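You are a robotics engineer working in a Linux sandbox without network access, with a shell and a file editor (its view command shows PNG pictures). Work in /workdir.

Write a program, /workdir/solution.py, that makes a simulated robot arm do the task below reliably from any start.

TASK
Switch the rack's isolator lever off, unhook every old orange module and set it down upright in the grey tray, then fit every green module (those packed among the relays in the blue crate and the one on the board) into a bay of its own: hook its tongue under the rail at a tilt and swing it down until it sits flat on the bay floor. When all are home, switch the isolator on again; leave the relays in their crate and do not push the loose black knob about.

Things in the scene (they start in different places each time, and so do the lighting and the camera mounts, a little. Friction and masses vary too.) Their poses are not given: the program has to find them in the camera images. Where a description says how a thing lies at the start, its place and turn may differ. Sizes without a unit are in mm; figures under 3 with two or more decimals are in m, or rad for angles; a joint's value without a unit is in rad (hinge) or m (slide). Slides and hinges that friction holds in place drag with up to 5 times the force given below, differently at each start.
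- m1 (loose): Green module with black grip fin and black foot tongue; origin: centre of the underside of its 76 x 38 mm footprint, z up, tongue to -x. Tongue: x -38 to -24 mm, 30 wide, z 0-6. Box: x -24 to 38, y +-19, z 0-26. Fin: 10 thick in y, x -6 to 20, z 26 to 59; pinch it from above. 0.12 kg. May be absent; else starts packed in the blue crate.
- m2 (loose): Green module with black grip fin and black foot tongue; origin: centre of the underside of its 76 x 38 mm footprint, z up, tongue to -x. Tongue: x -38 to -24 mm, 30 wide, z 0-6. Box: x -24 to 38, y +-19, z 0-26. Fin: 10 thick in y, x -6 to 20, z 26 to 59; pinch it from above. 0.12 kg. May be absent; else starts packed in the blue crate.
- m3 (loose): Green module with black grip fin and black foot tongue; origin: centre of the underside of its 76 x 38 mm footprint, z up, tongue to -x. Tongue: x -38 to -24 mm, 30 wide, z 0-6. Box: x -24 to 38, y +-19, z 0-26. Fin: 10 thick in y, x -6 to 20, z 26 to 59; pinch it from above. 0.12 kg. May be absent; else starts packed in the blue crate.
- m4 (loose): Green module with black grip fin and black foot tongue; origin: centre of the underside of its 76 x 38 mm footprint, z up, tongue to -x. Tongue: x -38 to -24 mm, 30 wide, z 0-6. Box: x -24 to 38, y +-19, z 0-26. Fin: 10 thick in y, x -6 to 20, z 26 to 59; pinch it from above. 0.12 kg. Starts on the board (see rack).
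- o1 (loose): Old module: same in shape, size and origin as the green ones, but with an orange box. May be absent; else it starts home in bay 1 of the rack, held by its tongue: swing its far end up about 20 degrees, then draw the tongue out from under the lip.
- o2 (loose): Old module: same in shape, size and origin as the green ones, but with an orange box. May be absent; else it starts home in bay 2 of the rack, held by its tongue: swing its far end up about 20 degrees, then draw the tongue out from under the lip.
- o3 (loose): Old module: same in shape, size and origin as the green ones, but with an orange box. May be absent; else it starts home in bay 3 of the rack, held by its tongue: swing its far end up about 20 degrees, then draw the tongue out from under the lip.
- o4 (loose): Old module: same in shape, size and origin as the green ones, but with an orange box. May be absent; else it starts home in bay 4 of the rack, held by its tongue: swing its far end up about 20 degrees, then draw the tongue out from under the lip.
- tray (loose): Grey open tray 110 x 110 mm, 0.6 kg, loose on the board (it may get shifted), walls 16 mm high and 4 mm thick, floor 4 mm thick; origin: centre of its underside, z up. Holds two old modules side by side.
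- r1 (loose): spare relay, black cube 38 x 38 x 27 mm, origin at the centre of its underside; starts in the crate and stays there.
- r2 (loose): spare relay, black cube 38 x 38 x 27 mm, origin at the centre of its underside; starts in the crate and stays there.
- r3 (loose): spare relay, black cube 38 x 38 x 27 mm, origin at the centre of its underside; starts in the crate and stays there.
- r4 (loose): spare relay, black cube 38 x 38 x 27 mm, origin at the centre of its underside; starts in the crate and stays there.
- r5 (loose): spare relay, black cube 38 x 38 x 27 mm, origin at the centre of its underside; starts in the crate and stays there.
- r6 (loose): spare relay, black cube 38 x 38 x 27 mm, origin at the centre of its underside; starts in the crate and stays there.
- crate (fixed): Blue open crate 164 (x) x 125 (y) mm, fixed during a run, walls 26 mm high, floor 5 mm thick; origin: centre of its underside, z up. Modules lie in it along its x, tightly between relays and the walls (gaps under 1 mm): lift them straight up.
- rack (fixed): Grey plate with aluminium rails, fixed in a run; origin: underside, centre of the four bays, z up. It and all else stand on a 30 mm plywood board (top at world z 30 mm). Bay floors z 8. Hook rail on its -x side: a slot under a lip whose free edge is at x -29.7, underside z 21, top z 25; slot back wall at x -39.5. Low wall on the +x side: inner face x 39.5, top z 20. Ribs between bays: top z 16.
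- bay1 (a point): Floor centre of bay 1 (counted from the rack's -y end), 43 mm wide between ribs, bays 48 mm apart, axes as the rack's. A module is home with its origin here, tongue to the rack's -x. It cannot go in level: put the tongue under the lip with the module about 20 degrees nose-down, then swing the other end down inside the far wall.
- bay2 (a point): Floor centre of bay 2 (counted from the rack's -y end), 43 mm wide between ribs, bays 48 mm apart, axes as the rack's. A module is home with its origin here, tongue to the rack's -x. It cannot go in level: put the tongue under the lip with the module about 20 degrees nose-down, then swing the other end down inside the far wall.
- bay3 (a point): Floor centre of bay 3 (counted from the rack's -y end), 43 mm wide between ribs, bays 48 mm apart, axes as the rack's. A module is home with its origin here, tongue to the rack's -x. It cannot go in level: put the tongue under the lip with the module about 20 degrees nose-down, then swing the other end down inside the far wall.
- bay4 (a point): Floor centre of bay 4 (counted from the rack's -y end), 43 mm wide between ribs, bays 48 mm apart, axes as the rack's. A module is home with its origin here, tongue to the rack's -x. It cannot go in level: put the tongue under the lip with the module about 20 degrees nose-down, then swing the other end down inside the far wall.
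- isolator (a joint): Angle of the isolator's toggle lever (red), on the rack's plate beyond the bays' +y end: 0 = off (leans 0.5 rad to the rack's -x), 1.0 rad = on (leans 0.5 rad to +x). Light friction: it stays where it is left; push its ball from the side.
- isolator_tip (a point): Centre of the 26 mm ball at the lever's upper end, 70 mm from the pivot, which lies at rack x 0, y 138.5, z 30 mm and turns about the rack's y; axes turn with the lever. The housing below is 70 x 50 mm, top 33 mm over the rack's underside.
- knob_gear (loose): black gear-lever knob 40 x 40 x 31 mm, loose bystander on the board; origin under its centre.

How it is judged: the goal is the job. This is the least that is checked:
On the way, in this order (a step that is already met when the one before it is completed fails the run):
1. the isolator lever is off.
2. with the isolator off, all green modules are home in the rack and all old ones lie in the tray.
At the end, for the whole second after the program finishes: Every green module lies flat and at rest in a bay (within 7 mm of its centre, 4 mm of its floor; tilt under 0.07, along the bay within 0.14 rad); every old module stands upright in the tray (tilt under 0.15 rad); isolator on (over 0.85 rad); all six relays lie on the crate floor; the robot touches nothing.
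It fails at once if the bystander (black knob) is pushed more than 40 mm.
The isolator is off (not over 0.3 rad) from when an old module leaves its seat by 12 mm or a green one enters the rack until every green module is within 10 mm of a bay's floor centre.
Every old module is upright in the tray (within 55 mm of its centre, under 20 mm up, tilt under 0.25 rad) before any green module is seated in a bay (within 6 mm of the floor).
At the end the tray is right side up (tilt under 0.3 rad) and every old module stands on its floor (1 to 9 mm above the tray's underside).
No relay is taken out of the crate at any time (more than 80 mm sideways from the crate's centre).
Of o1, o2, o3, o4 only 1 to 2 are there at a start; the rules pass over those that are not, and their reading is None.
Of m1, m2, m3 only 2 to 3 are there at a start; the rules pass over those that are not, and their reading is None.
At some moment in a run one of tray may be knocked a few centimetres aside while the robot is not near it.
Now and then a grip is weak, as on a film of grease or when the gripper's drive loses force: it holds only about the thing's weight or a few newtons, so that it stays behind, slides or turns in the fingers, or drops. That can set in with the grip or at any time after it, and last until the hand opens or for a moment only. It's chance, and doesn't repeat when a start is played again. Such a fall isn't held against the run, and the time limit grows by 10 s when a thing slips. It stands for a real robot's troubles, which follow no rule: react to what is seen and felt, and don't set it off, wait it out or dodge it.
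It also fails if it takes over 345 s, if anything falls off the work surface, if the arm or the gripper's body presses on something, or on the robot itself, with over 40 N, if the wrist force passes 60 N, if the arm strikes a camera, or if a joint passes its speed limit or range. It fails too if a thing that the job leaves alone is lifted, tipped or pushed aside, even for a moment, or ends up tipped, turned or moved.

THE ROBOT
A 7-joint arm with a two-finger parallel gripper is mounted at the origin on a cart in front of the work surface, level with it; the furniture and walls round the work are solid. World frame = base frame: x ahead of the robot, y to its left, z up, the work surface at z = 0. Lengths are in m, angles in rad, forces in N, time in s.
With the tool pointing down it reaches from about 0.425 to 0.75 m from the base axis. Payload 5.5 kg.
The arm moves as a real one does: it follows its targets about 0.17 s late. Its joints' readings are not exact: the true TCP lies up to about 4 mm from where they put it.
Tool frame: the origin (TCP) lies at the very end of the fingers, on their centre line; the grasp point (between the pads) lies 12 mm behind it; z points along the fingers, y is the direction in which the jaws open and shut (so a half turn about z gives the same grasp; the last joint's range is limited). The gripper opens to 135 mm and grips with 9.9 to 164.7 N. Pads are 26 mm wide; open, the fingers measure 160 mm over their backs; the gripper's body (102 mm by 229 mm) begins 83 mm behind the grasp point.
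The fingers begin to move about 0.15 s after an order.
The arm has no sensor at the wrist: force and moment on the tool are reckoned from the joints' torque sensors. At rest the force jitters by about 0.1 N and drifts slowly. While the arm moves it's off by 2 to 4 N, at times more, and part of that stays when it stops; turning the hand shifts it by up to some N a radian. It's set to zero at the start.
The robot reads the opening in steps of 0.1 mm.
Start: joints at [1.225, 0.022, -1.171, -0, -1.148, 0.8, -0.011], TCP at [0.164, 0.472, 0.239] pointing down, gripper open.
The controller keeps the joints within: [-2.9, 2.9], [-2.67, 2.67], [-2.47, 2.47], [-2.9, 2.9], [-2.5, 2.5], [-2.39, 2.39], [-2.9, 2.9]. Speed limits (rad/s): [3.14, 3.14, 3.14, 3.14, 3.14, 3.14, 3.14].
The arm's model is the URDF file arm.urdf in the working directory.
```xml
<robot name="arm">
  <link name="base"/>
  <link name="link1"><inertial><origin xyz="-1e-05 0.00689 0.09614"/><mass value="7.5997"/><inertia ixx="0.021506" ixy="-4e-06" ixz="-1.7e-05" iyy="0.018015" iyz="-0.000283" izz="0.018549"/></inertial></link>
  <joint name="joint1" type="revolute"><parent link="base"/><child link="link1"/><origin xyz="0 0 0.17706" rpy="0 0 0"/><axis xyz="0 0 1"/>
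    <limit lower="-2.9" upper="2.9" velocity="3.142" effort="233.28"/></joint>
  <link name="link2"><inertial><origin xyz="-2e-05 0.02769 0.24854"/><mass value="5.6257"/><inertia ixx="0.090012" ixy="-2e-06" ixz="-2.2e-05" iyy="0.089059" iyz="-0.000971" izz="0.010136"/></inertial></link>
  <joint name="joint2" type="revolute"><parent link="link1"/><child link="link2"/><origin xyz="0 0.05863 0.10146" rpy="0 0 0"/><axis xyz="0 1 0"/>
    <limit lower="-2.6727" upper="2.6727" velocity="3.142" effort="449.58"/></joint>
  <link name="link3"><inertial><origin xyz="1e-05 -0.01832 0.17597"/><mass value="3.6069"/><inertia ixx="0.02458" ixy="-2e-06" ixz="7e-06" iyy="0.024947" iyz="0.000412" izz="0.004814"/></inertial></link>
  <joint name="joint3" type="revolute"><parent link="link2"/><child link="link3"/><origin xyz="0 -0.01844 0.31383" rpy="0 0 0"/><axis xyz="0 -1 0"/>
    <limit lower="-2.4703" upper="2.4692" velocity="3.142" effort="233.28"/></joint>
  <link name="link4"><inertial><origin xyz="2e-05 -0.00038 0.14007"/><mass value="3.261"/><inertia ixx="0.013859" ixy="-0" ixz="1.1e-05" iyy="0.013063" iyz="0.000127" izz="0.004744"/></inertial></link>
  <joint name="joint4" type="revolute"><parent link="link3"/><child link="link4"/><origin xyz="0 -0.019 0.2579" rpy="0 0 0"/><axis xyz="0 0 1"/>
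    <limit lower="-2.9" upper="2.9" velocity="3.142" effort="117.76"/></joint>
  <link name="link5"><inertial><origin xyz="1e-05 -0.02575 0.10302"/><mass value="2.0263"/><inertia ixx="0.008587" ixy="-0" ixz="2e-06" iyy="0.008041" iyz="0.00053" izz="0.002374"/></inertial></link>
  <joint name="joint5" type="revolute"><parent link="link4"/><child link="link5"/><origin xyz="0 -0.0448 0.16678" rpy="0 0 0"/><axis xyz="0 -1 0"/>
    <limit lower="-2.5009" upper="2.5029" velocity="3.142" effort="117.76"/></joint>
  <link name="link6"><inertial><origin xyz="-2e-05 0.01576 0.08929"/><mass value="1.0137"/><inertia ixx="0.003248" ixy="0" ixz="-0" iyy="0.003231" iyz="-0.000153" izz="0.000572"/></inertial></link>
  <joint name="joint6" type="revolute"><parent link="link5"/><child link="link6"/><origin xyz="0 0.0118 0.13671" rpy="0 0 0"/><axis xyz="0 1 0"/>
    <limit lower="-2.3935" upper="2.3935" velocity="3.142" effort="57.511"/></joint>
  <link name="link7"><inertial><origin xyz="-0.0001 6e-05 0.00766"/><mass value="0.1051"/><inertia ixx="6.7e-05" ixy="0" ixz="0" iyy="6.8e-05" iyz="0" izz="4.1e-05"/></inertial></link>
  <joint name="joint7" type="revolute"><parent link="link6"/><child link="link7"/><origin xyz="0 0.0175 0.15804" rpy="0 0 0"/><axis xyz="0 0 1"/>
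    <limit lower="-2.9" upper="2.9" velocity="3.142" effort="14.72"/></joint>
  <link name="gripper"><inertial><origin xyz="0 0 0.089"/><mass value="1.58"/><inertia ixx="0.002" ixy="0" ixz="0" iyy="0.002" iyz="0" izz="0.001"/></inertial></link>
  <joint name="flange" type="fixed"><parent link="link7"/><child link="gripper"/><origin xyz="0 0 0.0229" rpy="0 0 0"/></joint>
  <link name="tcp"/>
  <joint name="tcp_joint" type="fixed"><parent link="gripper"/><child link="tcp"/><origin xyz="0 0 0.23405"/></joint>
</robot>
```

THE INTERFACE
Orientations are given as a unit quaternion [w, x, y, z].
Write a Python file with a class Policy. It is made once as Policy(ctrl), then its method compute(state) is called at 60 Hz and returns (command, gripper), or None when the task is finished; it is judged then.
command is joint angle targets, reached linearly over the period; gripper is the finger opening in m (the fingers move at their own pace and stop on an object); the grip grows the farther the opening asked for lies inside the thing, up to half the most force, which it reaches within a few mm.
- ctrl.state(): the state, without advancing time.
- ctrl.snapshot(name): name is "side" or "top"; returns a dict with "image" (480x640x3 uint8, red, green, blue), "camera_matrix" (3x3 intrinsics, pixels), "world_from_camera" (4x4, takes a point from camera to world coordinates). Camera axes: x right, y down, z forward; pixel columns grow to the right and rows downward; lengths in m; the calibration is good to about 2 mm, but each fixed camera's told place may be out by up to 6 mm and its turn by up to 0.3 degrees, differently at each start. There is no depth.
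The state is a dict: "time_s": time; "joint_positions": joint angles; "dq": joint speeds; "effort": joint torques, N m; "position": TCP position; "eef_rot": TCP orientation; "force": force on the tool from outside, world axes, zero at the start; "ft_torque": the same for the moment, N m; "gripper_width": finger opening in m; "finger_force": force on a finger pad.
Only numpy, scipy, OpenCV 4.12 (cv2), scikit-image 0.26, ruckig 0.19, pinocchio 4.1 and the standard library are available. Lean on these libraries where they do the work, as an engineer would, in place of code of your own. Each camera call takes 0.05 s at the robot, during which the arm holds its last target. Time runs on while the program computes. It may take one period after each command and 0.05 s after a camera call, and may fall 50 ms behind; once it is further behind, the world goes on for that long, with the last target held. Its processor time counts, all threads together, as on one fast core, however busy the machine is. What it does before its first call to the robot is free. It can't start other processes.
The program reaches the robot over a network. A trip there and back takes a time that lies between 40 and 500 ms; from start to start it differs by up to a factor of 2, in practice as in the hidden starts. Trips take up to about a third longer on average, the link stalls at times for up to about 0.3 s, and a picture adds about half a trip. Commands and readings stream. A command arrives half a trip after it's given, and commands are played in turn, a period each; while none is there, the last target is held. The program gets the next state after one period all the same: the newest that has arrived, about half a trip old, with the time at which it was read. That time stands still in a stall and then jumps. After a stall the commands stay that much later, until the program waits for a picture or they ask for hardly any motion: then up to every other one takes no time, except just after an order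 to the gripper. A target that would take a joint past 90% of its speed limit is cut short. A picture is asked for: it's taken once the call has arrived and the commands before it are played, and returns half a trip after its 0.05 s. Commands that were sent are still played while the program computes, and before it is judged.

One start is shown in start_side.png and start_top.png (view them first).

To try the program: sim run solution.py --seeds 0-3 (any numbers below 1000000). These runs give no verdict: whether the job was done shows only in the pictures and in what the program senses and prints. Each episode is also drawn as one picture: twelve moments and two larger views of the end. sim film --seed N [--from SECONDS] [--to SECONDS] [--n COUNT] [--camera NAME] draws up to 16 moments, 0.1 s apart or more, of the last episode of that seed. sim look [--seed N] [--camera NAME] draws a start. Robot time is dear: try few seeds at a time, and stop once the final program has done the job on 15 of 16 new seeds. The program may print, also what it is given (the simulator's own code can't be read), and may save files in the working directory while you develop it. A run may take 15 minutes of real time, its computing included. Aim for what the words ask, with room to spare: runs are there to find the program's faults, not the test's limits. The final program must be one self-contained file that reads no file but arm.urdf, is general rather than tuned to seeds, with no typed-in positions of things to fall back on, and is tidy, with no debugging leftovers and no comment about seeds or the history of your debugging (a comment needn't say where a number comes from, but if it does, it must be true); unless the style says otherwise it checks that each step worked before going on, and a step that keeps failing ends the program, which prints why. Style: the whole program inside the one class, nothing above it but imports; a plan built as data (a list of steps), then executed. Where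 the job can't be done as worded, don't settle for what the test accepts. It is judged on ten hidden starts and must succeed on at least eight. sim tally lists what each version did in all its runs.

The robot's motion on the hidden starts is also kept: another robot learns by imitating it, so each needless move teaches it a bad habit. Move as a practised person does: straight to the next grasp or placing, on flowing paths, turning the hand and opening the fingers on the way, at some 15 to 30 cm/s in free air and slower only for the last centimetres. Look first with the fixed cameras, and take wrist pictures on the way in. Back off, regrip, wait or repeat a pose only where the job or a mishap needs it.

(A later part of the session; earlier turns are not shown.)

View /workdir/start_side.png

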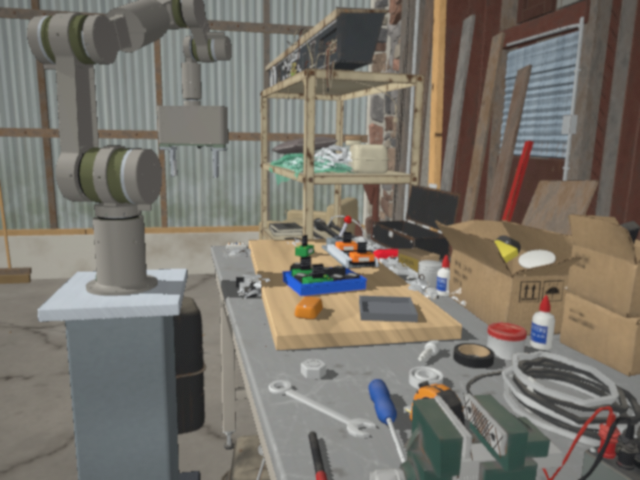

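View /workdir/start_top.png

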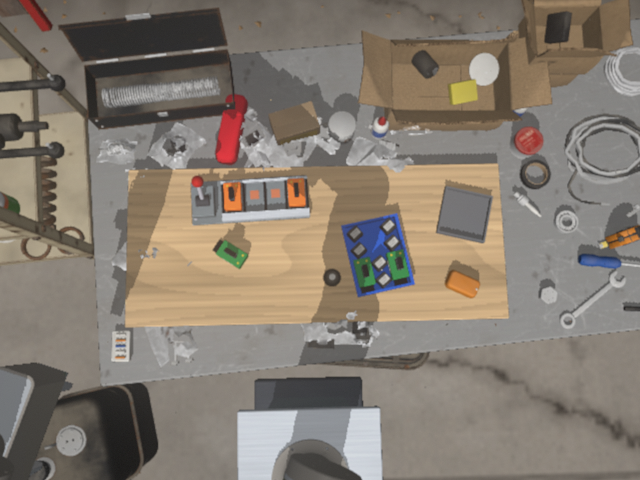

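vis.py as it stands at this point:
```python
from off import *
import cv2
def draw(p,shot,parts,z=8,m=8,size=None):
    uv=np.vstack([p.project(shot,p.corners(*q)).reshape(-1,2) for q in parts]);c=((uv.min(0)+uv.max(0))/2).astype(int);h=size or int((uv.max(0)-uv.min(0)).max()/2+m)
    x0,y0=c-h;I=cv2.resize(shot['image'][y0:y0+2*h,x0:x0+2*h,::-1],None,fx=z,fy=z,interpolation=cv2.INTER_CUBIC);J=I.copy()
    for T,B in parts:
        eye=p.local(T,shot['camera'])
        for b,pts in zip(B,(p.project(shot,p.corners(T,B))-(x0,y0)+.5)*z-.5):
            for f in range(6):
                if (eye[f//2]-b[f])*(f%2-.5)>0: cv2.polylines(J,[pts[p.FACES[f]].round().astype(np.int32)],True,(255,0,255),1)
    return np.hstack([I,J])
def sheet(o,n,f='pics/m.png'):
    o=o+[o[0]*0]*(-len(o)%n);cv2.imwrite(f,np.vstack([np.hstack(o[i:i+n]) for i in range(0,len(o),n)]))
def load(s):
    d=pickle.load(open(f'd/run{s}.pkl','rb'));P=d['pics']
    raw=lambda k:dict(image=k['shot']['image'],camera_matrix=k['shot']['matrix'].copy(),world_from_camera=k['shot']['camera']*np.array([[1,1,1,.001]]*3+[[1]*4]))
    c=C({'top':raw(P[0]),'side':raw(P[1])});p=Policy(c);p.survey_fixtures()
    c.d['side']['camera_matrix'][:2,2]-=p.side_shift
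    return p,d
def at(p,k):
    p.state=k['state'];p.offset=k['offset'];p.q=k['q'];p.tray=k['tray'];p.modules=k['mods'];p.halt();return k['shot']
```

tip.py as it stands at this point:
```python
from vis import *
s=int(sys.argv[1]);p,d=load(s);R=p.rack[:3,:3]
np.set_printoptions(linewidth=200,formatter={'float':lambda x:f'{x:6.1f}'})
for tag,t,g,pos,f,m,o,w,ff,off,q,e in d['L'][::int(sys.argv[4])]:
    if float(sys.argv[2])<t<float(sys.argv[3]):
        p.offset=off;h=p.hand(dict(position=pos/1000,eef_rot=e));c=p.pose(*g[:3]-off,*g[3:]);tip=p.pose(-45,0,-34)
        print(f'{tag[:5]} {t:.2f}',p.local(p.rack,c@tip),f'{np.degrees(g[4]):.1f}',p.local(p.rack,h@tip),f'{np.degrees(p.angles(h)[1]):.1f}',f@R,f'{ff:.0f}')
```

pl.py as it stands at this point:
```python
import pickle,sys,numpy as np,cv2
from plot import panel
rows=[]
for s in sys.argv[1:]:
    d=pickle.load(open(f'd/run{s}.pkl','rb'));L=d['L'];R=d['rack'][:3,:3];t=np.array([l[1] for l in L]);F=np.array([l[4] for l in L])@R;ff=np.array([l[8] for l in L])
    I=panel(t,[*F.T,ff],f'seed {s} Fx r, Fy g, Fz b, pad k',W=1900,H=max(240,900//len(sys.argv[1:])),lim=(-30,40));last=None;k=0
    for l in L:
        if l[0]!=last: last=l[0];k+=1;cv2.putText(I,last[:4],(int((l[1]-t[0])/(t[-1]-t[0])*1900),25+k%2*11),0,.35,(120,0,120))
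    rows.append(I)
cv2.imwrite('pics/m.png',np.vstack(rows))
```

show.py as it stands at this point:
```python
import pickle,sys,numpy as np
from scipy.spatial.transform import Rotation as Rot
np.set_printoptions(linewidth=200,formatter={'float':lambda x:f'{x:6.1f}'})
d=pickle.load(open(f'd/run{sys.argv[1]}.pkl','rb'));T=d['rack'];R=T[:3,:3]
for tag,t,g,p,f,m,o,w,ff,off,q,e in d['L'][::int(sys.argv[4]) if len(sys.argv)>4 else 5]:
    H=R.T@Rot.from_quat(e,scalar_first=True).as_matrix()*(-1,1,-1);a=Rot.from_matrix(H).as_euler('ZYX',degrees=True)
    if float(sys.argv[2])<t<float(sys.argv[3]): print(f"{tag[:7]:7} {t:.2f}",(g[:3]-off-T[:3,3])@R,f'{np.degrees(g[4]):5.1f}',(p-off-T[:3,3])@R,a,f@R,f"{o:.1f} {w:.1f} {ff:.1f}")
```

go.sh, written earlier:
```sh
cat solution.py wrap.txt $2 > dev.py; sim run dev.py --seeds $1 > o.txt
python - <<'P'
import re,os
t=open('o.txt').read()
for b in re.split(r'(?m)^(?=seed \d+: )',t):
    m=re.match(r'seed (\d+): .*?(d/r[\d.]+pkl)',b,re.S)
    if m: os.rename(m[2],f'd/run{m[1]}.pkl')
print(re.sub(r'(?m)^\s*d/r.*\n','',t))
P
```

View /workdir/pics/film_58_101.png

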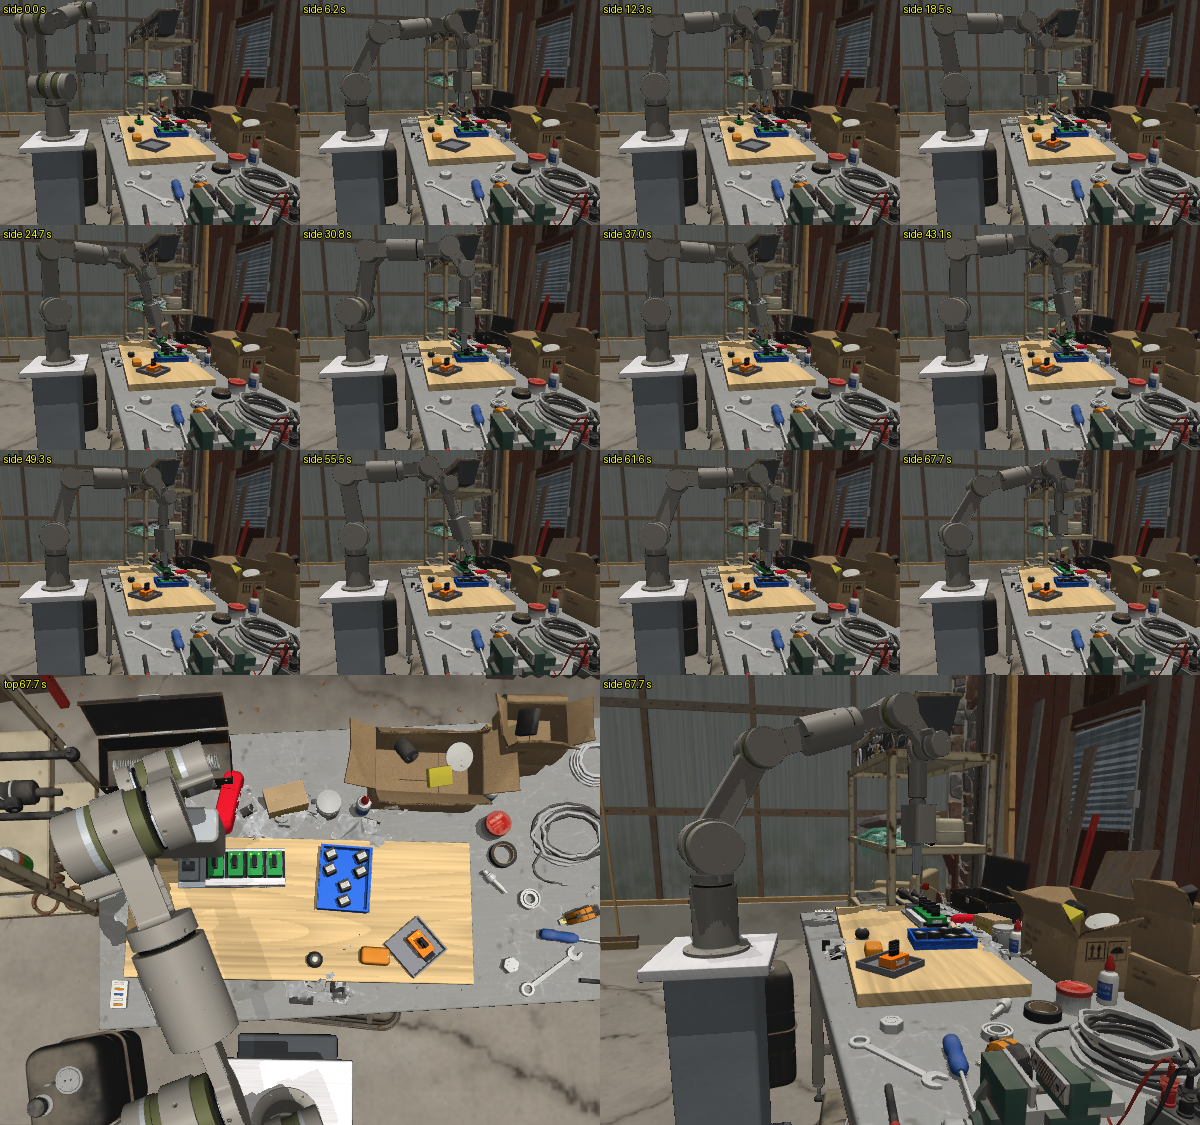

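```bash
cd /workdir && sim run solution.py --seeds 104-109
```

```text
seed 104: ran (59.02 s, 0.46 s of it while the program computed)
  peaks (forces smoothed over 0.04 s; joint_speed as a share of its limit): {'wrist_N': 12.41, 'joint_speed': 0.55}
  printed:
    The back wall was not felt: the module may be sliding in the fingers
    Done: the green modules are home, the old ones in the tray, the isolator is on
seed 105: ran (68.42 s, 0.72 s of it while the program computed)
  peaks (forces smoothed over 0.04 s; joint_speed as a share of its limit): {'wrist_N': 12.33, 'joint_speed': 0.69}
  printed:
    32.8 s, hook: there is no module between the fingers
    57.6 s, swing_home: the tongue caught before it was under the lip
    Done: the green modules are home, the old ones in the tray, the isolator is on
seed 106: ran (65.42 s, 0.53 s of it while the program computed)
  peaks (forces smoothed over 0.04 s; joint_speed as a share of its limit): {'wrist_N': 9.25, 'joint_speed': 0.6}
  printed:
    Done: the green modules are home, the old ones in the tray, the isolator is on
seed 107: ran (71.72 s, 0.78 s of it while the program computed)
  peaks (forces smoothed over 0.04 s; joint_speed as a share of its limit): {'wrist_N': 35.78, 'joint_speed': 0.52}
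  printed:
    The module's far end has landed on the low wall
    26.2 s, swing_home: the hand met a force of 50 N
    Done: the green modules are home, the old ones in the tray, the isolator is on
seed 108: ran (65.26 s, 0.76 s of it while the program computed)
  peaks (forces smoothed over 0.04 s; joint_speed as a share of its limit): {'wrist_N': 11.19, 'joint_speed': 0.75}
  printed:
    Done: the green modules are home, the old ones in the tray, the isolator is on
seed 109: ran (76.53 s, 0.65 s of it while the program computed)
  peaks (forces smoothed over 0.04 s; joint_speed as a share of its limit): {'wrist_N': 10.52, 'joint_speed': 0.63}
  printed:
    The back wall was not felt: the module may be sliding in the fingers
    Done: the green modules are home, the old ones in the tray, the isolator is on
seed 104 drawn, picture: /workdir/pics/film_64_104.png
seed 105 drawn, picture: /workdir/pics/film_64_105.png
seed 106 drawn, picture: /workdir/pics/film_64_106.png
seed 107 drawn, picture: /workdir/pics/film_64_107.png
seed 108 drawn, picture: /workdir/pics/film_64_108.png
seed 109 drawn, picture: /workdir/pics/film_64_109.png
6 run
```

```bash
cd /workdir && export OMP_NUM_THREADS=1; mkdir -p keep; cp pics/film_58_* pics/film_64_* keep/; sim film --seed 107 --from 21 --to 28.5 --n 16 --camera side; sim film --seed 105 --from 52 --to 62 --n 8 --camera top
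```

```text
picture: /workdir/pics/part_4_107.png
picture: /workdir/pics/part_5_105.png
```

View /workdir/pics/part_4_107.png

```bash
cd /workdir && export OMP_NUM_THREADS=1; bash go.sh 105,107
```

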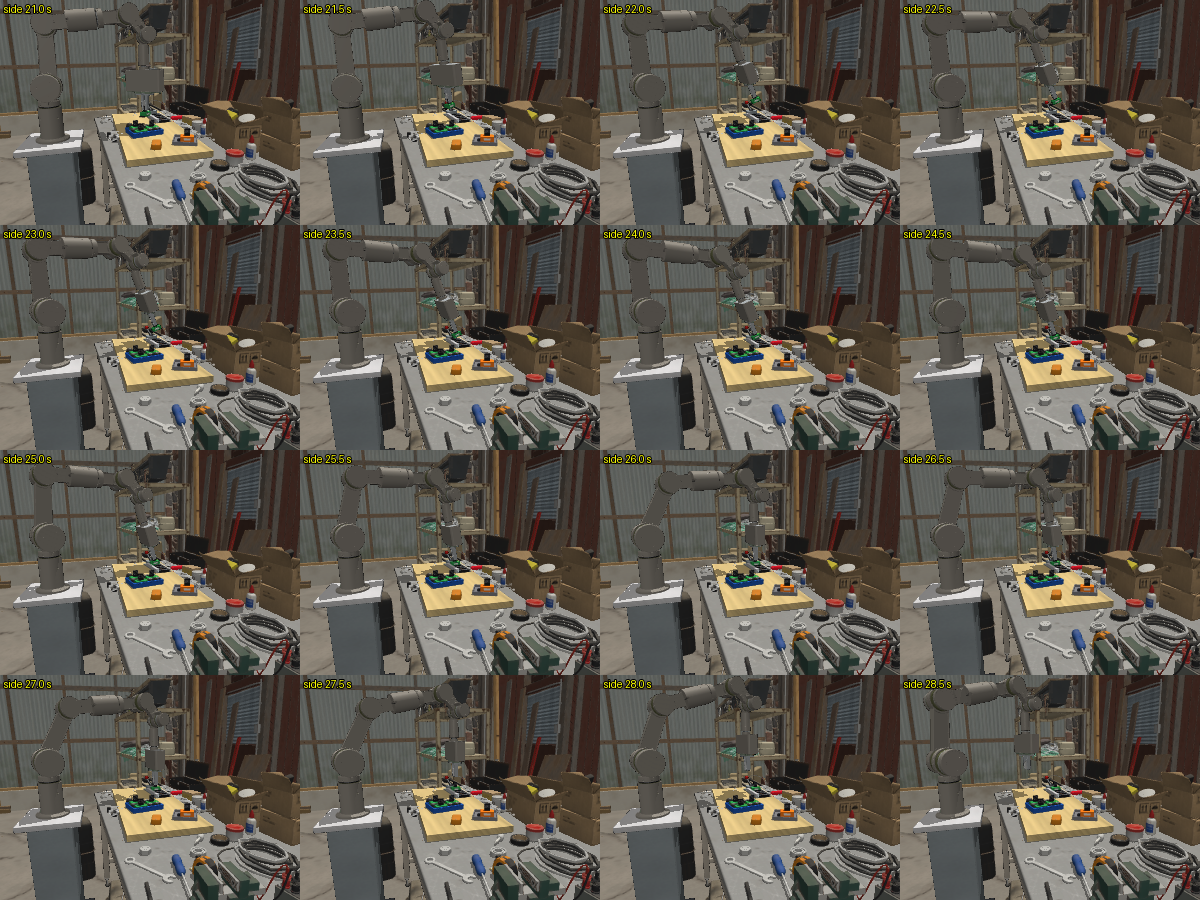

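```text
seed 105: ran (55.92 s, 0.51 s of it while the program computed)
  peaks (forces smoothed over 0.04 s; joint_speed as a share of its limit): {'wrist_N': 13.92, 'joint_speed': 0.69}
  printed:
      offset axis 0: -7.2
      felt [-0.  -9.9] at [621. 100.]
      offset axis 1: -9.9
      14.2 grip [-2.2 -0.  -0.1] 0.0
      19.2 place True tray [-3.2  0.8  4. ] [-0.01  0.    0.  ]
      felt [-0. -0.] at [484. 139.]
      23.3 grip [1.6 0.  0.1] 0.0
      tip,height [-41.1   1.8] [ 5.1  0.5 -1.3]
      31.1 place False 3 [-1.3  2.2  1.6] [ 0.   -0.04  0.01]
      felt [-0.   0.1] at [ 644. -146.]
      34.7 grip [-0.3  0.  -0.2] 0.0
      tip,height [-39.3   0.9] [ 8.6  0.3 -4.8]
      41.7 place False 2 [-1.2  1.1  1.3] [ 0.   -0.02  0.02]
      felt [ 0.  -0.2] at [ 566. -185.]
      45.1 grip [-1.4 -0.   0.5] 0.0
      tip,height [-38.9   1.8] [ 5.1  3.1 -1.2]
      51.3 place False 0 [-0.9 -0.6  2.4] [ 0.01 -0.06 -0.01]
      offset axis 0: 1.7
    Done: the green modules are home, the old ones in the tray, the isolator is on
seed 107: ran (67.58 s, 0.75 s of it while the program computed)
  peaks (forces smoothed over 0.04 s; joint_speed as a share of its limit): {'wrist_N': 31.89, 'joint_speed': 0.52}
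  printed:
      offset axis 0: -0.7
      felt [-0.4  4.1] at [629.  70.]
      offset axis 1: 4.1
      14.3 grip [-2.4  0.  14.6] -0.141
      18.9 place True tray [-0.9  1.4  4. ] [-0.  0.  0.]
      felt [-0.7  0.6] at [512.  31.]
      22.4 grip [ 0.1 -0.  -2.6] 0.0
      tip,height [-39.7   1.8] [5.3 1.6 0.7]
      30.3 place False 3 [-1.5  0.6  2.3] [ 0.01 -0.05  0.02]
      felt [-0.1  0.5] at [ 427. -105.]
      34.1 grip [ 2.4  0.  -0.3] 0.0
      tip,height [-41.2   1.8] [ 5.2 -0.3 -0.9]
      42.0 place False 2 [-1.7  1.   2.6] [-0.   -0.06  0.02]
      felt [-0.  0.] at [ 510. -128.]
      45.7 grip [ 2.4 -0.  -0.5] 0.0
      tip,height [-41.2   1.8] [5.1 0.8 0.1]
      53.0 place False 1 [-1.7  1.4  2.3] [ 0.01 -0.04  0.04]
      felt [-0.  0.] at [ 442. -180.]
      56.7 grip [ 1.7  0.  -0.3] -0.0
      tip,height [-40.7   1.8] [ 5.1 -1.1  0.3]
      63.0 place False 0 [-1.4  0.7  2.8] [ 0.01 -0.06  0.02]
      offset axis 0: 1.9
    Done: the green modules are home, the old ones in the tray, the isolator is on
seed 105 drawn, picture: /workdir/pics/film_66_105.png
seed 107 drawn, picture: /workdir/pics/film_66_107.png
2 run
```

```bash
cd /workdir && export OMP_NUM_THREADS=1; cat > t13.py <<'E'
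from vis import *
o=[]
for s in (107,105,9,12,14):
    p,d=load(s);ks=[k for k in d['pics'] if k['name']=='top']
    p.modules=[]
    print(s,'olds at start',[(p.nearest_bay(T),p.angles(np.linalg.inv(p.rack)@T).round(3)) for T in p.find_modules(ks[0]['shot'],True)])
    for k in ks[-3:]:
        out=[]
        for T in p.find_modules(k['shot'],False):
            if p.over(p.rack,p.RACK[0],T): out.append((p.nearest_bay(T),round(float(p.angles(np.linalg.inv(p.rack)@T)[1]),3)))
        print('   ',sorted(out))
    if s in (107,9):
        o.append(draw(p,ks[-1]['shot'],[(p.in_bay(b,-39,0,0),p.MODULE) for b in (0,1,2)],z=10,size=40))
        k=[k for k in d['pics'] if k['name']=='side'][-1]
        o.append(draw(p,k['shot'],[(p.in_bay(0,-39,0,0),p.MODULE)],z=20,size=20))
sheet(o,1)
E
python t13.py; python tip.py 107 24.6 27.6 6
```

View /workdir/pics/m.png

```text
107 olds at start [(0, array([ 0.  , -0.03,  0.  ]))]
    [(2, -0.057), (3, -0.054)]
    [(1, -0.04), (2, -0.044), (3, -0.044)]
    [(0, -0.062), (1, -0.037), (2, -0.063)]
105 olds at start [(1, array([ 0.01, -0.03,  0.01]))]
    [(3, -0.035)]
    [(2, -0.023), (3, -0.044)]
    [(0, -0.059), (2, -0.011)]
9 olds at start [(2, array([-0.01, -0.03,  0.03])), (1, array([ 0.  , -0.02,  0.05]))]
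    [(3, -0.024)]
    [(2, -0.03), (3, -0.031)]
    [(0, -0.058), (2, -0.013)]
12 olds at start [(2, array([-0.  , -0.02,  0.04])), (3, array([ 0.  , -0.02,  0.02]))]
    [(2, -0.026), (3, -0.027)]
    [(1, -0.037), (2, -0.021), (3, -0.018)]
    [(0, -0.021), (1, -0.042), (2, -0.691), (2, -0.033)]
14 olds at start [(3, array([ 0.  , -0.03,  0.03])), (2, array([-0.  , -0.03,  0.  ]))]
    [(2, -0.02), (3, -0.033)]
    [(1, -0.031), (2, -0.005), (3, -0.033)]
    [(0, -0.053), (1, -0.015), (2, -0.171)]
swing 24.62 [ -39.6   72.0    7.3] -14.9 [ -37.2   72.5    7.6] -16.3 [   1.4    1.1   -2.2] 29
swing 24.74 [ -39.6   72.0    7.3] -14.9 [ -38.8   72.2    7.4] -15.4 [   2.5    2.1   -1.7] 29
swing 24.83 [ -39.6   72.0    7.3] -14.9 [ -38.9   72.2    7.4] -15.1 [   3.0    1.8   -1.9] 29
swing 24.94 [ -39.6   72.0    7.3] -14.9 [ -38.9   72.1    7.5] -15.0 [   3.3    1.9   -2.1] 29
swing 25.04 [ -39.7   72.0    7.3] -14.9 [ -38.9   72.1    7.5] -15.0 [   3.8    2.2   -2.4] 29
swing 25.13 [ -39.9   72.0    7.3] -14.9 [ -39.0   72.1    7.5] -15.0 [   4.2    2.1   -2.5] 29
swing 25.23 [ -40.2   72.0    7.3] -14.9 [ -39.0   72.1    7.5] -15.0 [   4.5    2.2   -2.3] 29
swing 25.34 [ -40.4   72.0    7.3] -14.9 [ -39.0   72.1    7.5] -15.0 [   4.9    2.3   -2.2] 29
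swing 25.43 [ -40.7   72.0    7.3] -14.9 [ -39.0   72.1    7.5] -15.0 [   4.9    2.2   -2.2] 29
swing 25.53 [ -41.0   72.0    7.3] -14.9 [ -39.0   72.1    7.5] -15.0 [   5.0    2.3   -2.1] 29
swing 25.63 [ -41.2   72.0    7.3] -14.9 [ -39.2   72.0    7.5] -15.0 [   8.6    2.6   -2.8] 29
swing 25.74 [ -41.2   72.0    7.3] -14.3 [ -39.2   72.0    7.5] -15.0 [   9.3    2.6   -3.2] 29
swing 25.83 [ -41.0   72.0    7.3] -12.9 [ -39.2   72.0    7.5] -15.0 [   9.4    2.6   -2.9] 29
swing 25.93 [ -40.8   72.0    7.3] -11.2 [ -39.2   72.0    7.5] -15.0 [   9.4    2.6   -2.8] 29
swing 26.03 [ -40.8   72.0    7.2] -9.4 [ -39.2   71.6    7.7] -14.9 [   8.7    2.9   -3.4] 29
swing 26.13 [ -40.8   72.0    7.2] -7.6 [ -39.3   71.5    8.0] -14.3 [   9.7    2.2   -4.6] 29
swing 26.23 [ -40.9   72.0    7.2] -5.8 [ -39.4   71.5    8.1] -13.1 [   8.1    1.6   -3.6] 29
swing 26.34 [ -40.8   72.0    7.0] -4.0 [ -39.5   71.6    8.2] -11.4 [   7.9    0.7   -2.9] 29
swing 26.41 [ -40.7   72.0    6.8] -2.2 [ -39.5   71.7    8.3] -10.3 [   8.2    0.2   -2.6] 29
swing 26.52 [ -40.5   72.0    6.6] -0.8 [ -39.6   71.7    8.4] -8.3 [   7.7    0.2   -2.6] 29
swing 26.62 [ -40.5   72.0    6.5] -0.1 [ -39.7   71.8    8.4] -6.5 [   7.2   -0.7   -0.8] 29
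swing 26.74 [ -40.5   72.0    6.5] -0.0 [ -39.8   71.8    8.4] -4.4 [   5.6   -0.1   -0.3] 29
swing 26.83 [ -40.5   72.0    6.5] -0.0 [ -39.8   71.9    8.4] -2.8 [   6.0    0.7    1.3] 29
swing 26.92 [ -40.5   72.0    6.5] -0.0 [ -39.9   72.1    8.1] -1.7 [   5.2    0.8    1.1] 29
swing 27.03 [ -40.5   72.0    6.5] -0.0 [ -39.9   72.2    7.8] -0.7 [   7.0    1.5    1.6] 29
swing 27.12 [ -40.5   72.0    6.6] -0.0 [ -39.9   72.2    7.8] -0.4 [   6.8    0.9    1.4] 29
swing 27.21 [ -40.5   72.0    8.5] -0.0 [ -39.9   72.2    7.8] -0.3 [   6.3    0.6    0.9] 29
swing 27.33 [ -40.5   72.0   15.4] -0.0 [ -42.5   71.9    7.6] 0.0 [   0.6    1.2   -0.5] 0
swing 27.43 [ -40.5   72.0   26.2] -0.0 [ -43.1   72.1    7.1] 0.2 [   0.8    1.5   -0.2] 0
reach 27.53 [ -40.5   72.0   38.5] -0.0 [ -42.2   72.3    7.5] 0.1 [   1.0    1.3   -0.8] 0
```

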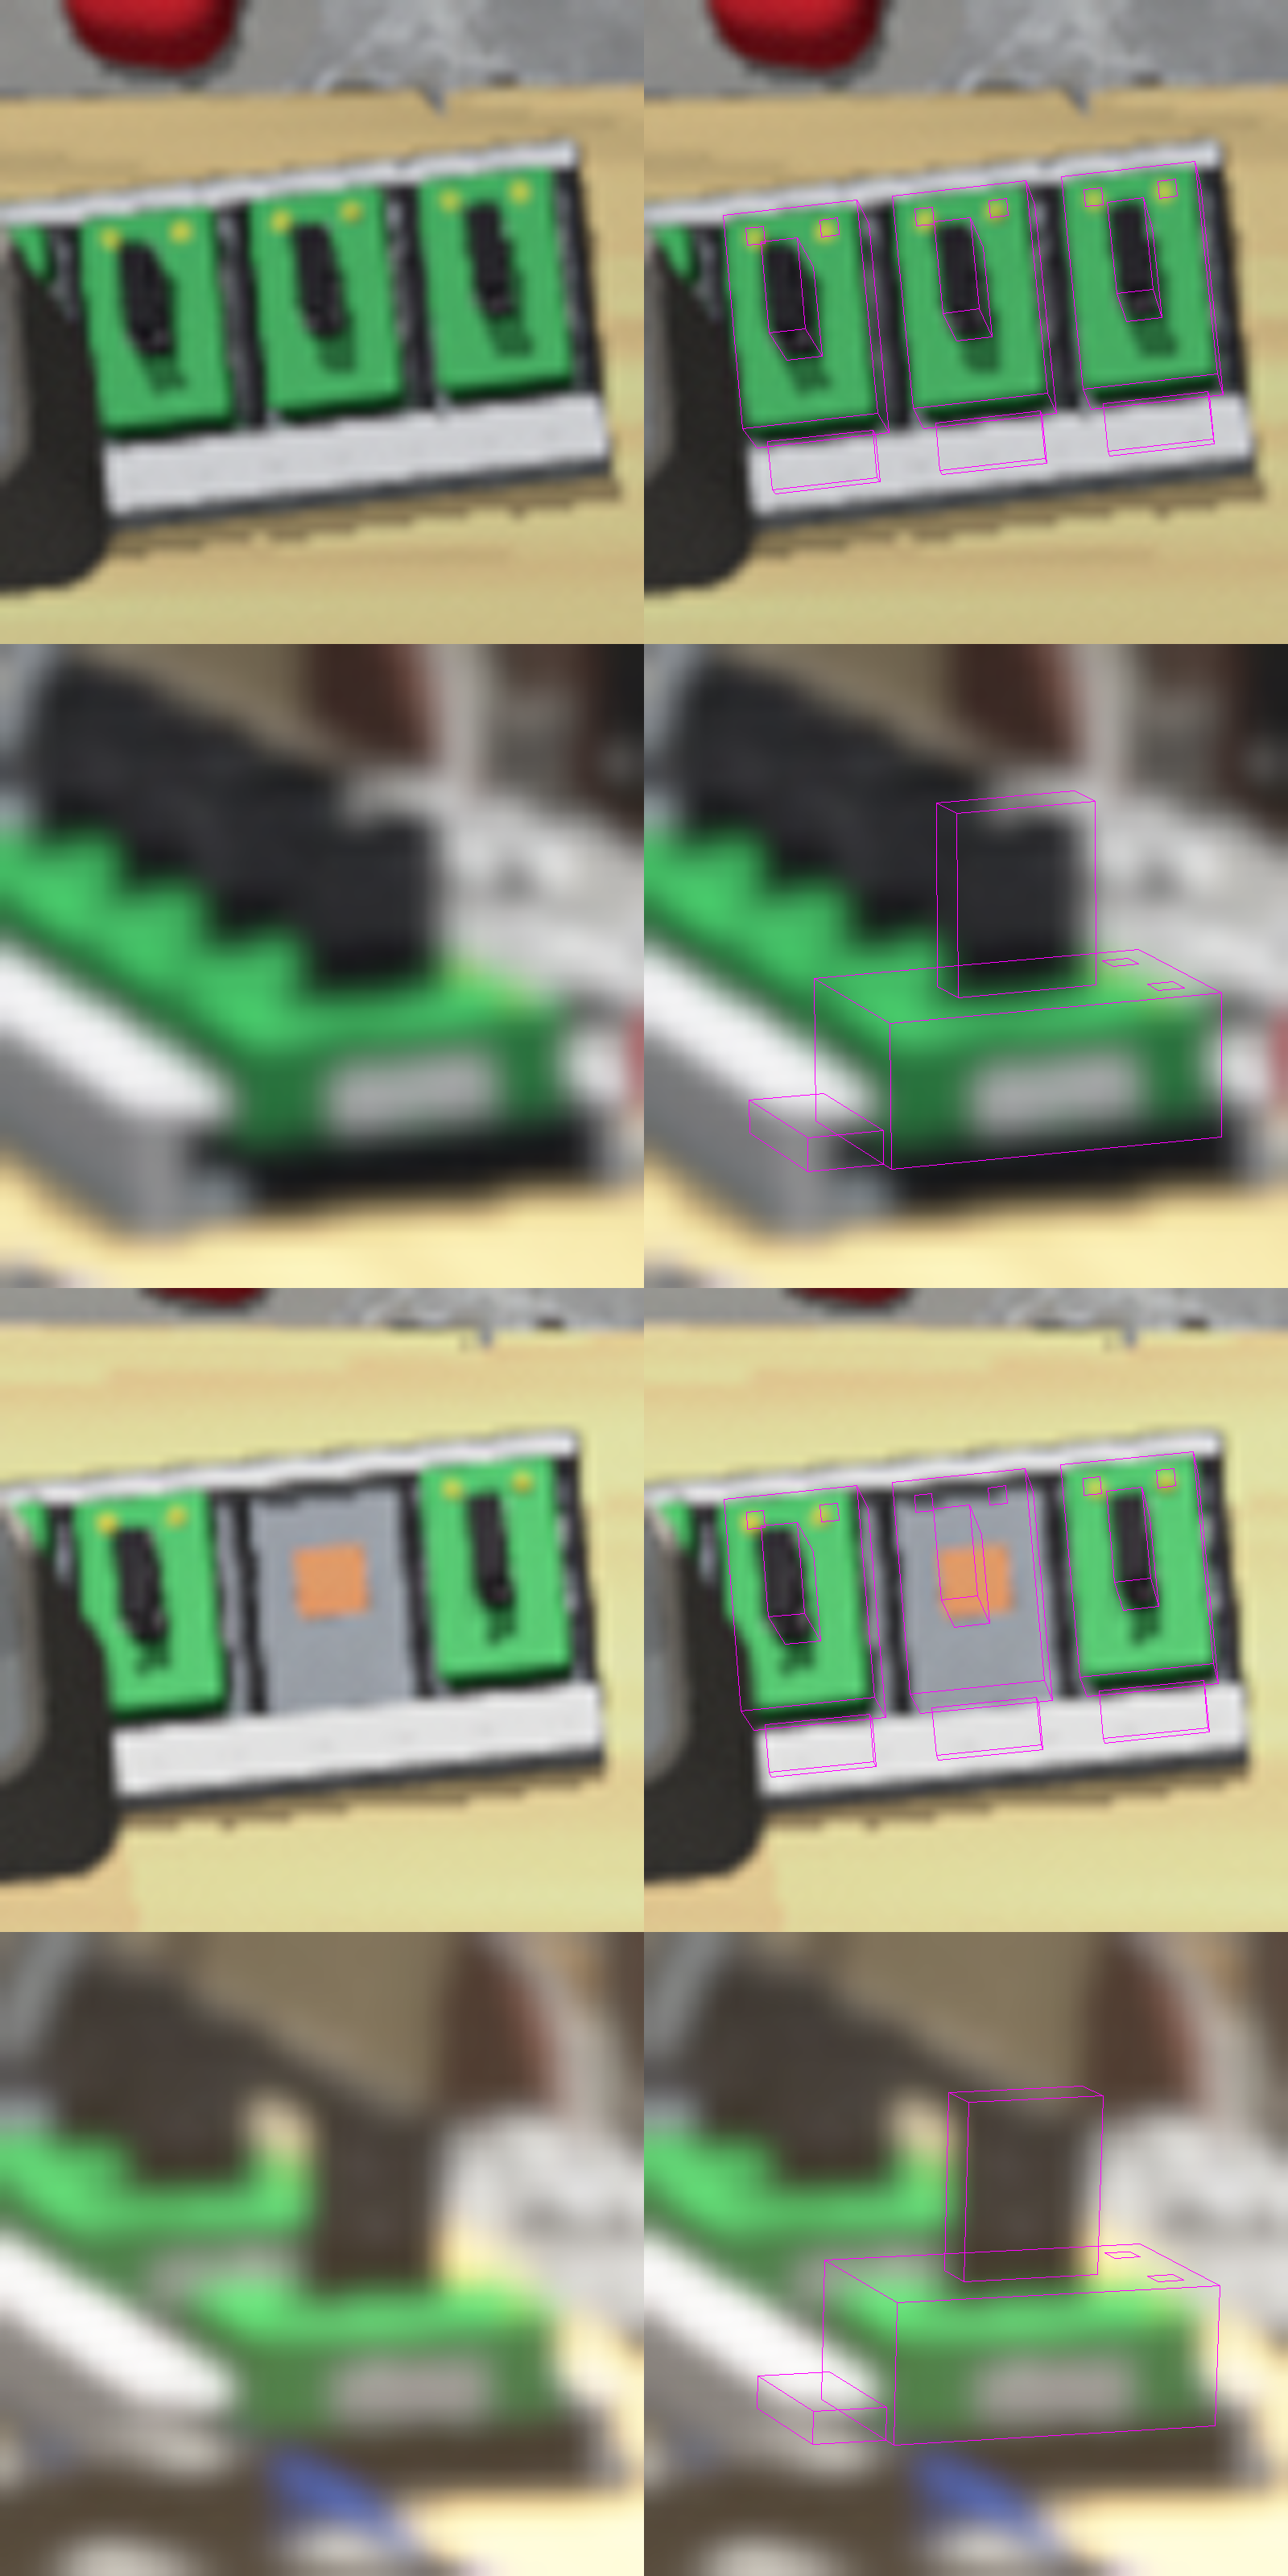

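```bash
cd /workdir && export OMP_NUM_THREADS=1; python pl.py 105 107; python show.py 107 9.3 12 6;echo; python show.py 107 15.4 16.9 5
```

View /workdir/pics/m.png

```text
pinch   9.40 [   7.0  -72.0   42.0]   0.0 [   6.8  -72.0   41.5] [  -0.0    0.0    0.0] [   1.0    0.2    1.1] 12.9 21.2 0.0
pinch   9.51 [   7.0  -72.0   42.0]   0.0 [   6.9  -72.0   41.5] [  -0.0    0.0    0.0] [   0.9    0.2    1.2] 11.1 19.4 0.0
pinch   9.62 [   7.0  -72.0   42.0]   0.0 [   6.9  -72.0   41.5] [   0.0    0.0    0.0] [   1.1    0.6    1.1] 9.4 17.3 0.1
pinch   9.72 [   7.0  -76.0   42.0]   0.0 [   6.9  -76.0   41.5] [  -0.0    0.0    0.0] [   1.1    0.6    0.8] 9.4 15.6 0.1
pinch   9.78 [   7.0  -75.0   42.0]   0.0 [   6.8  -76.0   41.5] [   0.0    0.0    0.0] [   1.0    0.6    0.8] 9.4 14.3 0.1
pinch   9.91 [   7.0  -73.0   42.0]   0.0 [   6.9  -75.9   41.6] [   0.0    0.0    0.0] [   0.6    5.4    6.0] 9.4 12.1 2.5
lift    10.03 [   7.0  -72.0   42.0]   0.0 [   6.9  -75.8   41.6] [   0.0    0.0    0.0] [   0.6   14.8    9.0] 9.4 10.3 24.1
lift    10.11 [   7.0  -72.0   42.1]   0.0 [   6.9  -75.7   41.6] [   0.0    0.0    0.0] [   1.0   15.2    6.9] 9.4 10.1 32.2
lift    10.22 [   7.0  -72.0   42.7]  -0.0 [   6.8  -75.0   41.5] [   0.1    0.0    0.0] [   1.5    8.4   -1.7] 9.4 10.0 25.3
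lift    10.32 [   6.7  -72.0   43.7]  -0.5 [   6.8  -74.7   41.5] [  -0.0    0.0    0.0] [   0.6    1.9    0.1] 9.4 10.1 4.4
lift    10.42 [   5.9  -72.0   45.1]  -1.7 [   6.8  -74.0   41.5] [  -0.1    0.0    0.0] [   0.3   -0.6    0.8] 9.4 10.0 4.2
lift    10.52 [   4.9  -72.0   46.5]  -3.4 [   6.8  -73.2   41.5] [  -0.1    0.0    0.0] [   0.1   -0.8    0.0] 9.4 10.0 4.2
lift    10.62 [   3.6  -72.0   48.0]  -5.3 [   7.0  -72.6   43.0] [  -0.0   -0.1    0.0] [   0.8   -0.1   -0.1] 9.4 10.0 4.2
lift    10.72 [   2.3  -72.0   49.5]  -7.4 [   6.5  -72.1   44.7] [  -0.0   -0.6    0.0] [   1.7   -0.6    0.3] 9.4 10.0 4.2
lift    10.78 [   0.9  -72.0   51.1]  -9.7 [   6.6  -71.9   45.1] [   0.0   -1.1    0.0] [   1.7   -0.0   -0.4] 9.4 10.0 4.2
lift    10.93 [  -0.5  -72.0   52.7] -12.2 [   5.4  -71.6   46.7] [   0.0   -3.1    0.0] [   1.3   -0.6    0.1] 9.4 10.0 4.2
lift    10.99 [  -1.9  -72.0   54.5] -15.1 [   4.6  -71.5   47.6] [   0.0   -4.2    0.1] [   1.9    0.4   -1.0] 9.4 10.0 4.2
lift    11.11 [  -3.0  -72.0   56.2] -17.9 [   3.1  -71.2   49.1] [   0.0   -6.4    0.1] [   1.6    1.1   -0.8] 9.4 10.0 4.2
lift    11.22 [  -2.3  -72.0   57.2] -19.6 [   1.6  -70.8   50.7] [   0.0   -8.8    0.1] [   1.1    1.1   -1.8] 9.4 10.0 4.2
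lift    11.31 [   0.6  -72.0   57.6] -20.0 [   0.3  -70.8   52.2] [  -0.0  -11.0    0.1] [   1.1    0.3   -2.1] 9.4 10.0 4.2
lift    11.41 [   4.2  -72.0   57.7] -20.1 [  -1.0  -71.0   53.9] [  -0.0  -13.7    0.1] [   1.6    0.5   -1.1] 9.4 10.0 4.2
lift    11.47 [   7.2  -72.0   59.0] -20.1 [  -1.8  -71.0   55.1] [  -0.0  -15.5    0.1] [   0.9    0.0   -0.5] 9.4 10.0 4.2
lift    11.60 [   8.9  -72.0   63.3] -20.1 [  -2.2  -71.0   56.6] [  -0.0  -18.2    0.1] [   0.3    0.2    0.2] 9.4 9.8 16.9
lift    11.71 [   9.7  -72.0   69.8] -20.0 [   0.0  -71.2   56.8] [  -0.0  -19.2    0.1] [  -3.4    1.7   -0.1] 9.4 9.8 16.9
lift    11.81 [  10.6  -72.0   77.3] -19.6 [   2.3  -71.4   57.1] [  -0.0  -19.6    0.1] [  -3.1    2.0    1.3] 9.4 9.8 17.0
lift    11.93 [  12.2  -72.0   87.7] -17.4 [   2.7  -71.4   57.5] [  -0.0  -19.6    0.1] [  -3.8    1.5   -2.4] 9.4 9.8 16.9

stow    15.44 [ -43.6 -442.4   56.5]  -8.1 [ -45.7 -439.6   79.8] [ -29.2   -7.4    0.2] [  -1.8    0.8   -1.1] 9.4 9.8 15.0
stow    15.50 [ -43.6 -442.4   54.7]  -8.1 [ -45.0 -440.0   73.8] [ -29.2   -7.5    0.2] [   0.0    2.2   -1.1] 9.4 9.8 15.0
stow    15.62 [ -43.6 -442.4   54.2]  -8.1 [ -44.8 -440.1   64.0] [ -29.2   -7.5    0.2] [   1.0    1.3   -1.2] 9.4 9.8 15.0
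stow    15.70 [ -43.6 -442.4   54.1]  -8.1 [ -44.6 -440.2   59.4] [ -29.2   -7.6    0.2] [   0.6    0.8   -1.2] 25.4 9.8 15.0
stow    15.80 [ -43.6 -442.4   54.1]  -8.1 [ -44.1 -440.6   56.6] [ -29.2   -7.7    0.1] [   0.3    1.5    0.8] 25.4 9.8 15.0
stow    15.85 [ -43.6 -442.4   54.1]  -8.1 [ -43.8 -440.7   55.9] [ -29.2   -7.8    0.1] [  -2.9    3.7   11.0] 25.4 9.8 15.2
stow    15.96 [ -43.6 -442.3   54.3]  -8.1 [ -43.1 -441.2   55.7] [ -29.2   -8.0    0.1] [  -4.1    5.1   15.6] 25.4 9.8 15.2
stow    16.04 [ -43.8 -442.2   56.1]  -8.1 [ -42.9 -441.3   55.6] [ -29.2   -8.1    0.1] [  -4.6    4.9   15.8] 25.4 9.8 15.2
stow    16.12 [ -44.5 -441.8   61.4]  -8.1 [ -42.8 -441.4   55.5] [ -29.2   -8.1    0.1] [   0.2    2.1    2.7] 25.4 10.5 0.0
stow    16.22 [ -45.5 -441.3   69.9]  -8.1 [ -42.8 -441.4   54.7] [ -29.2   -8.1    0.1] [  -0.1    1.8    1.2] 25.4 21.7 0.0
reach   16.26 [ -46.5 -440.4   79.5]  -8.1 [ -42.9 -441.3   54.6] [ -29.2   -8.1    0.1] [  -0.2    1.5    1.2] 25.4 23.9 0.0
reach   16.38 [ -47.9 -435.7   88.1]  -8.0 [ -42.4 -441.6   56.5] [ -29.2   -8.2    0.1] [  -0.7    1.6    0.5] 25.5 25.2 0.0
reach   16.46 [ -50.6 -422.4   92.9]  -7.7 [ -41.8 -442.0   59.5] [ -29.2   -8.5    0.1] [  -0.2    1.5   -1.6] 25.5 25.3 0.0
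reach   16.52 [ -54.7 -401.7   94.0]  -7.2 [ -42.7 -441.6   62.9] [ -29.2   -8.4    0.1] [   0.4    2.2   -1.4] 25.5 25.3 0.0
reach   16.62 [ -59.1 -379.0   94.0]  -6.6 [ -44.9 -440.5   72.0] [ -29.2   -8.2    0.1] [  -0.6    0.9   -1.2] 25.6 25.3 0.0
reach   16.71 [ -63.6 -356.2   94.0]  -6.1 [ -46.4 -439.4   80.1] [ -28.9   -8.2    0.1] [  -0.0    0.3    0.0] 25.6 25.5 0.0
reach   16.79 [ -68.1 -333.4   94.0]  -5.6 [ -49.5 -433.9   86.3] [ -27.6   -7.9   -0.0] [  -0.2    0.5   -3.2] 25.7 25.5 0.0
reach   16.87 [ -72.5 -310.7   94.0]  -5.0 [ -50.8 -426.0   92.9] [ -25.5   -7.9   -0.3] [   1.5    0.1    0.8] 25.7 25.5 0.0
```

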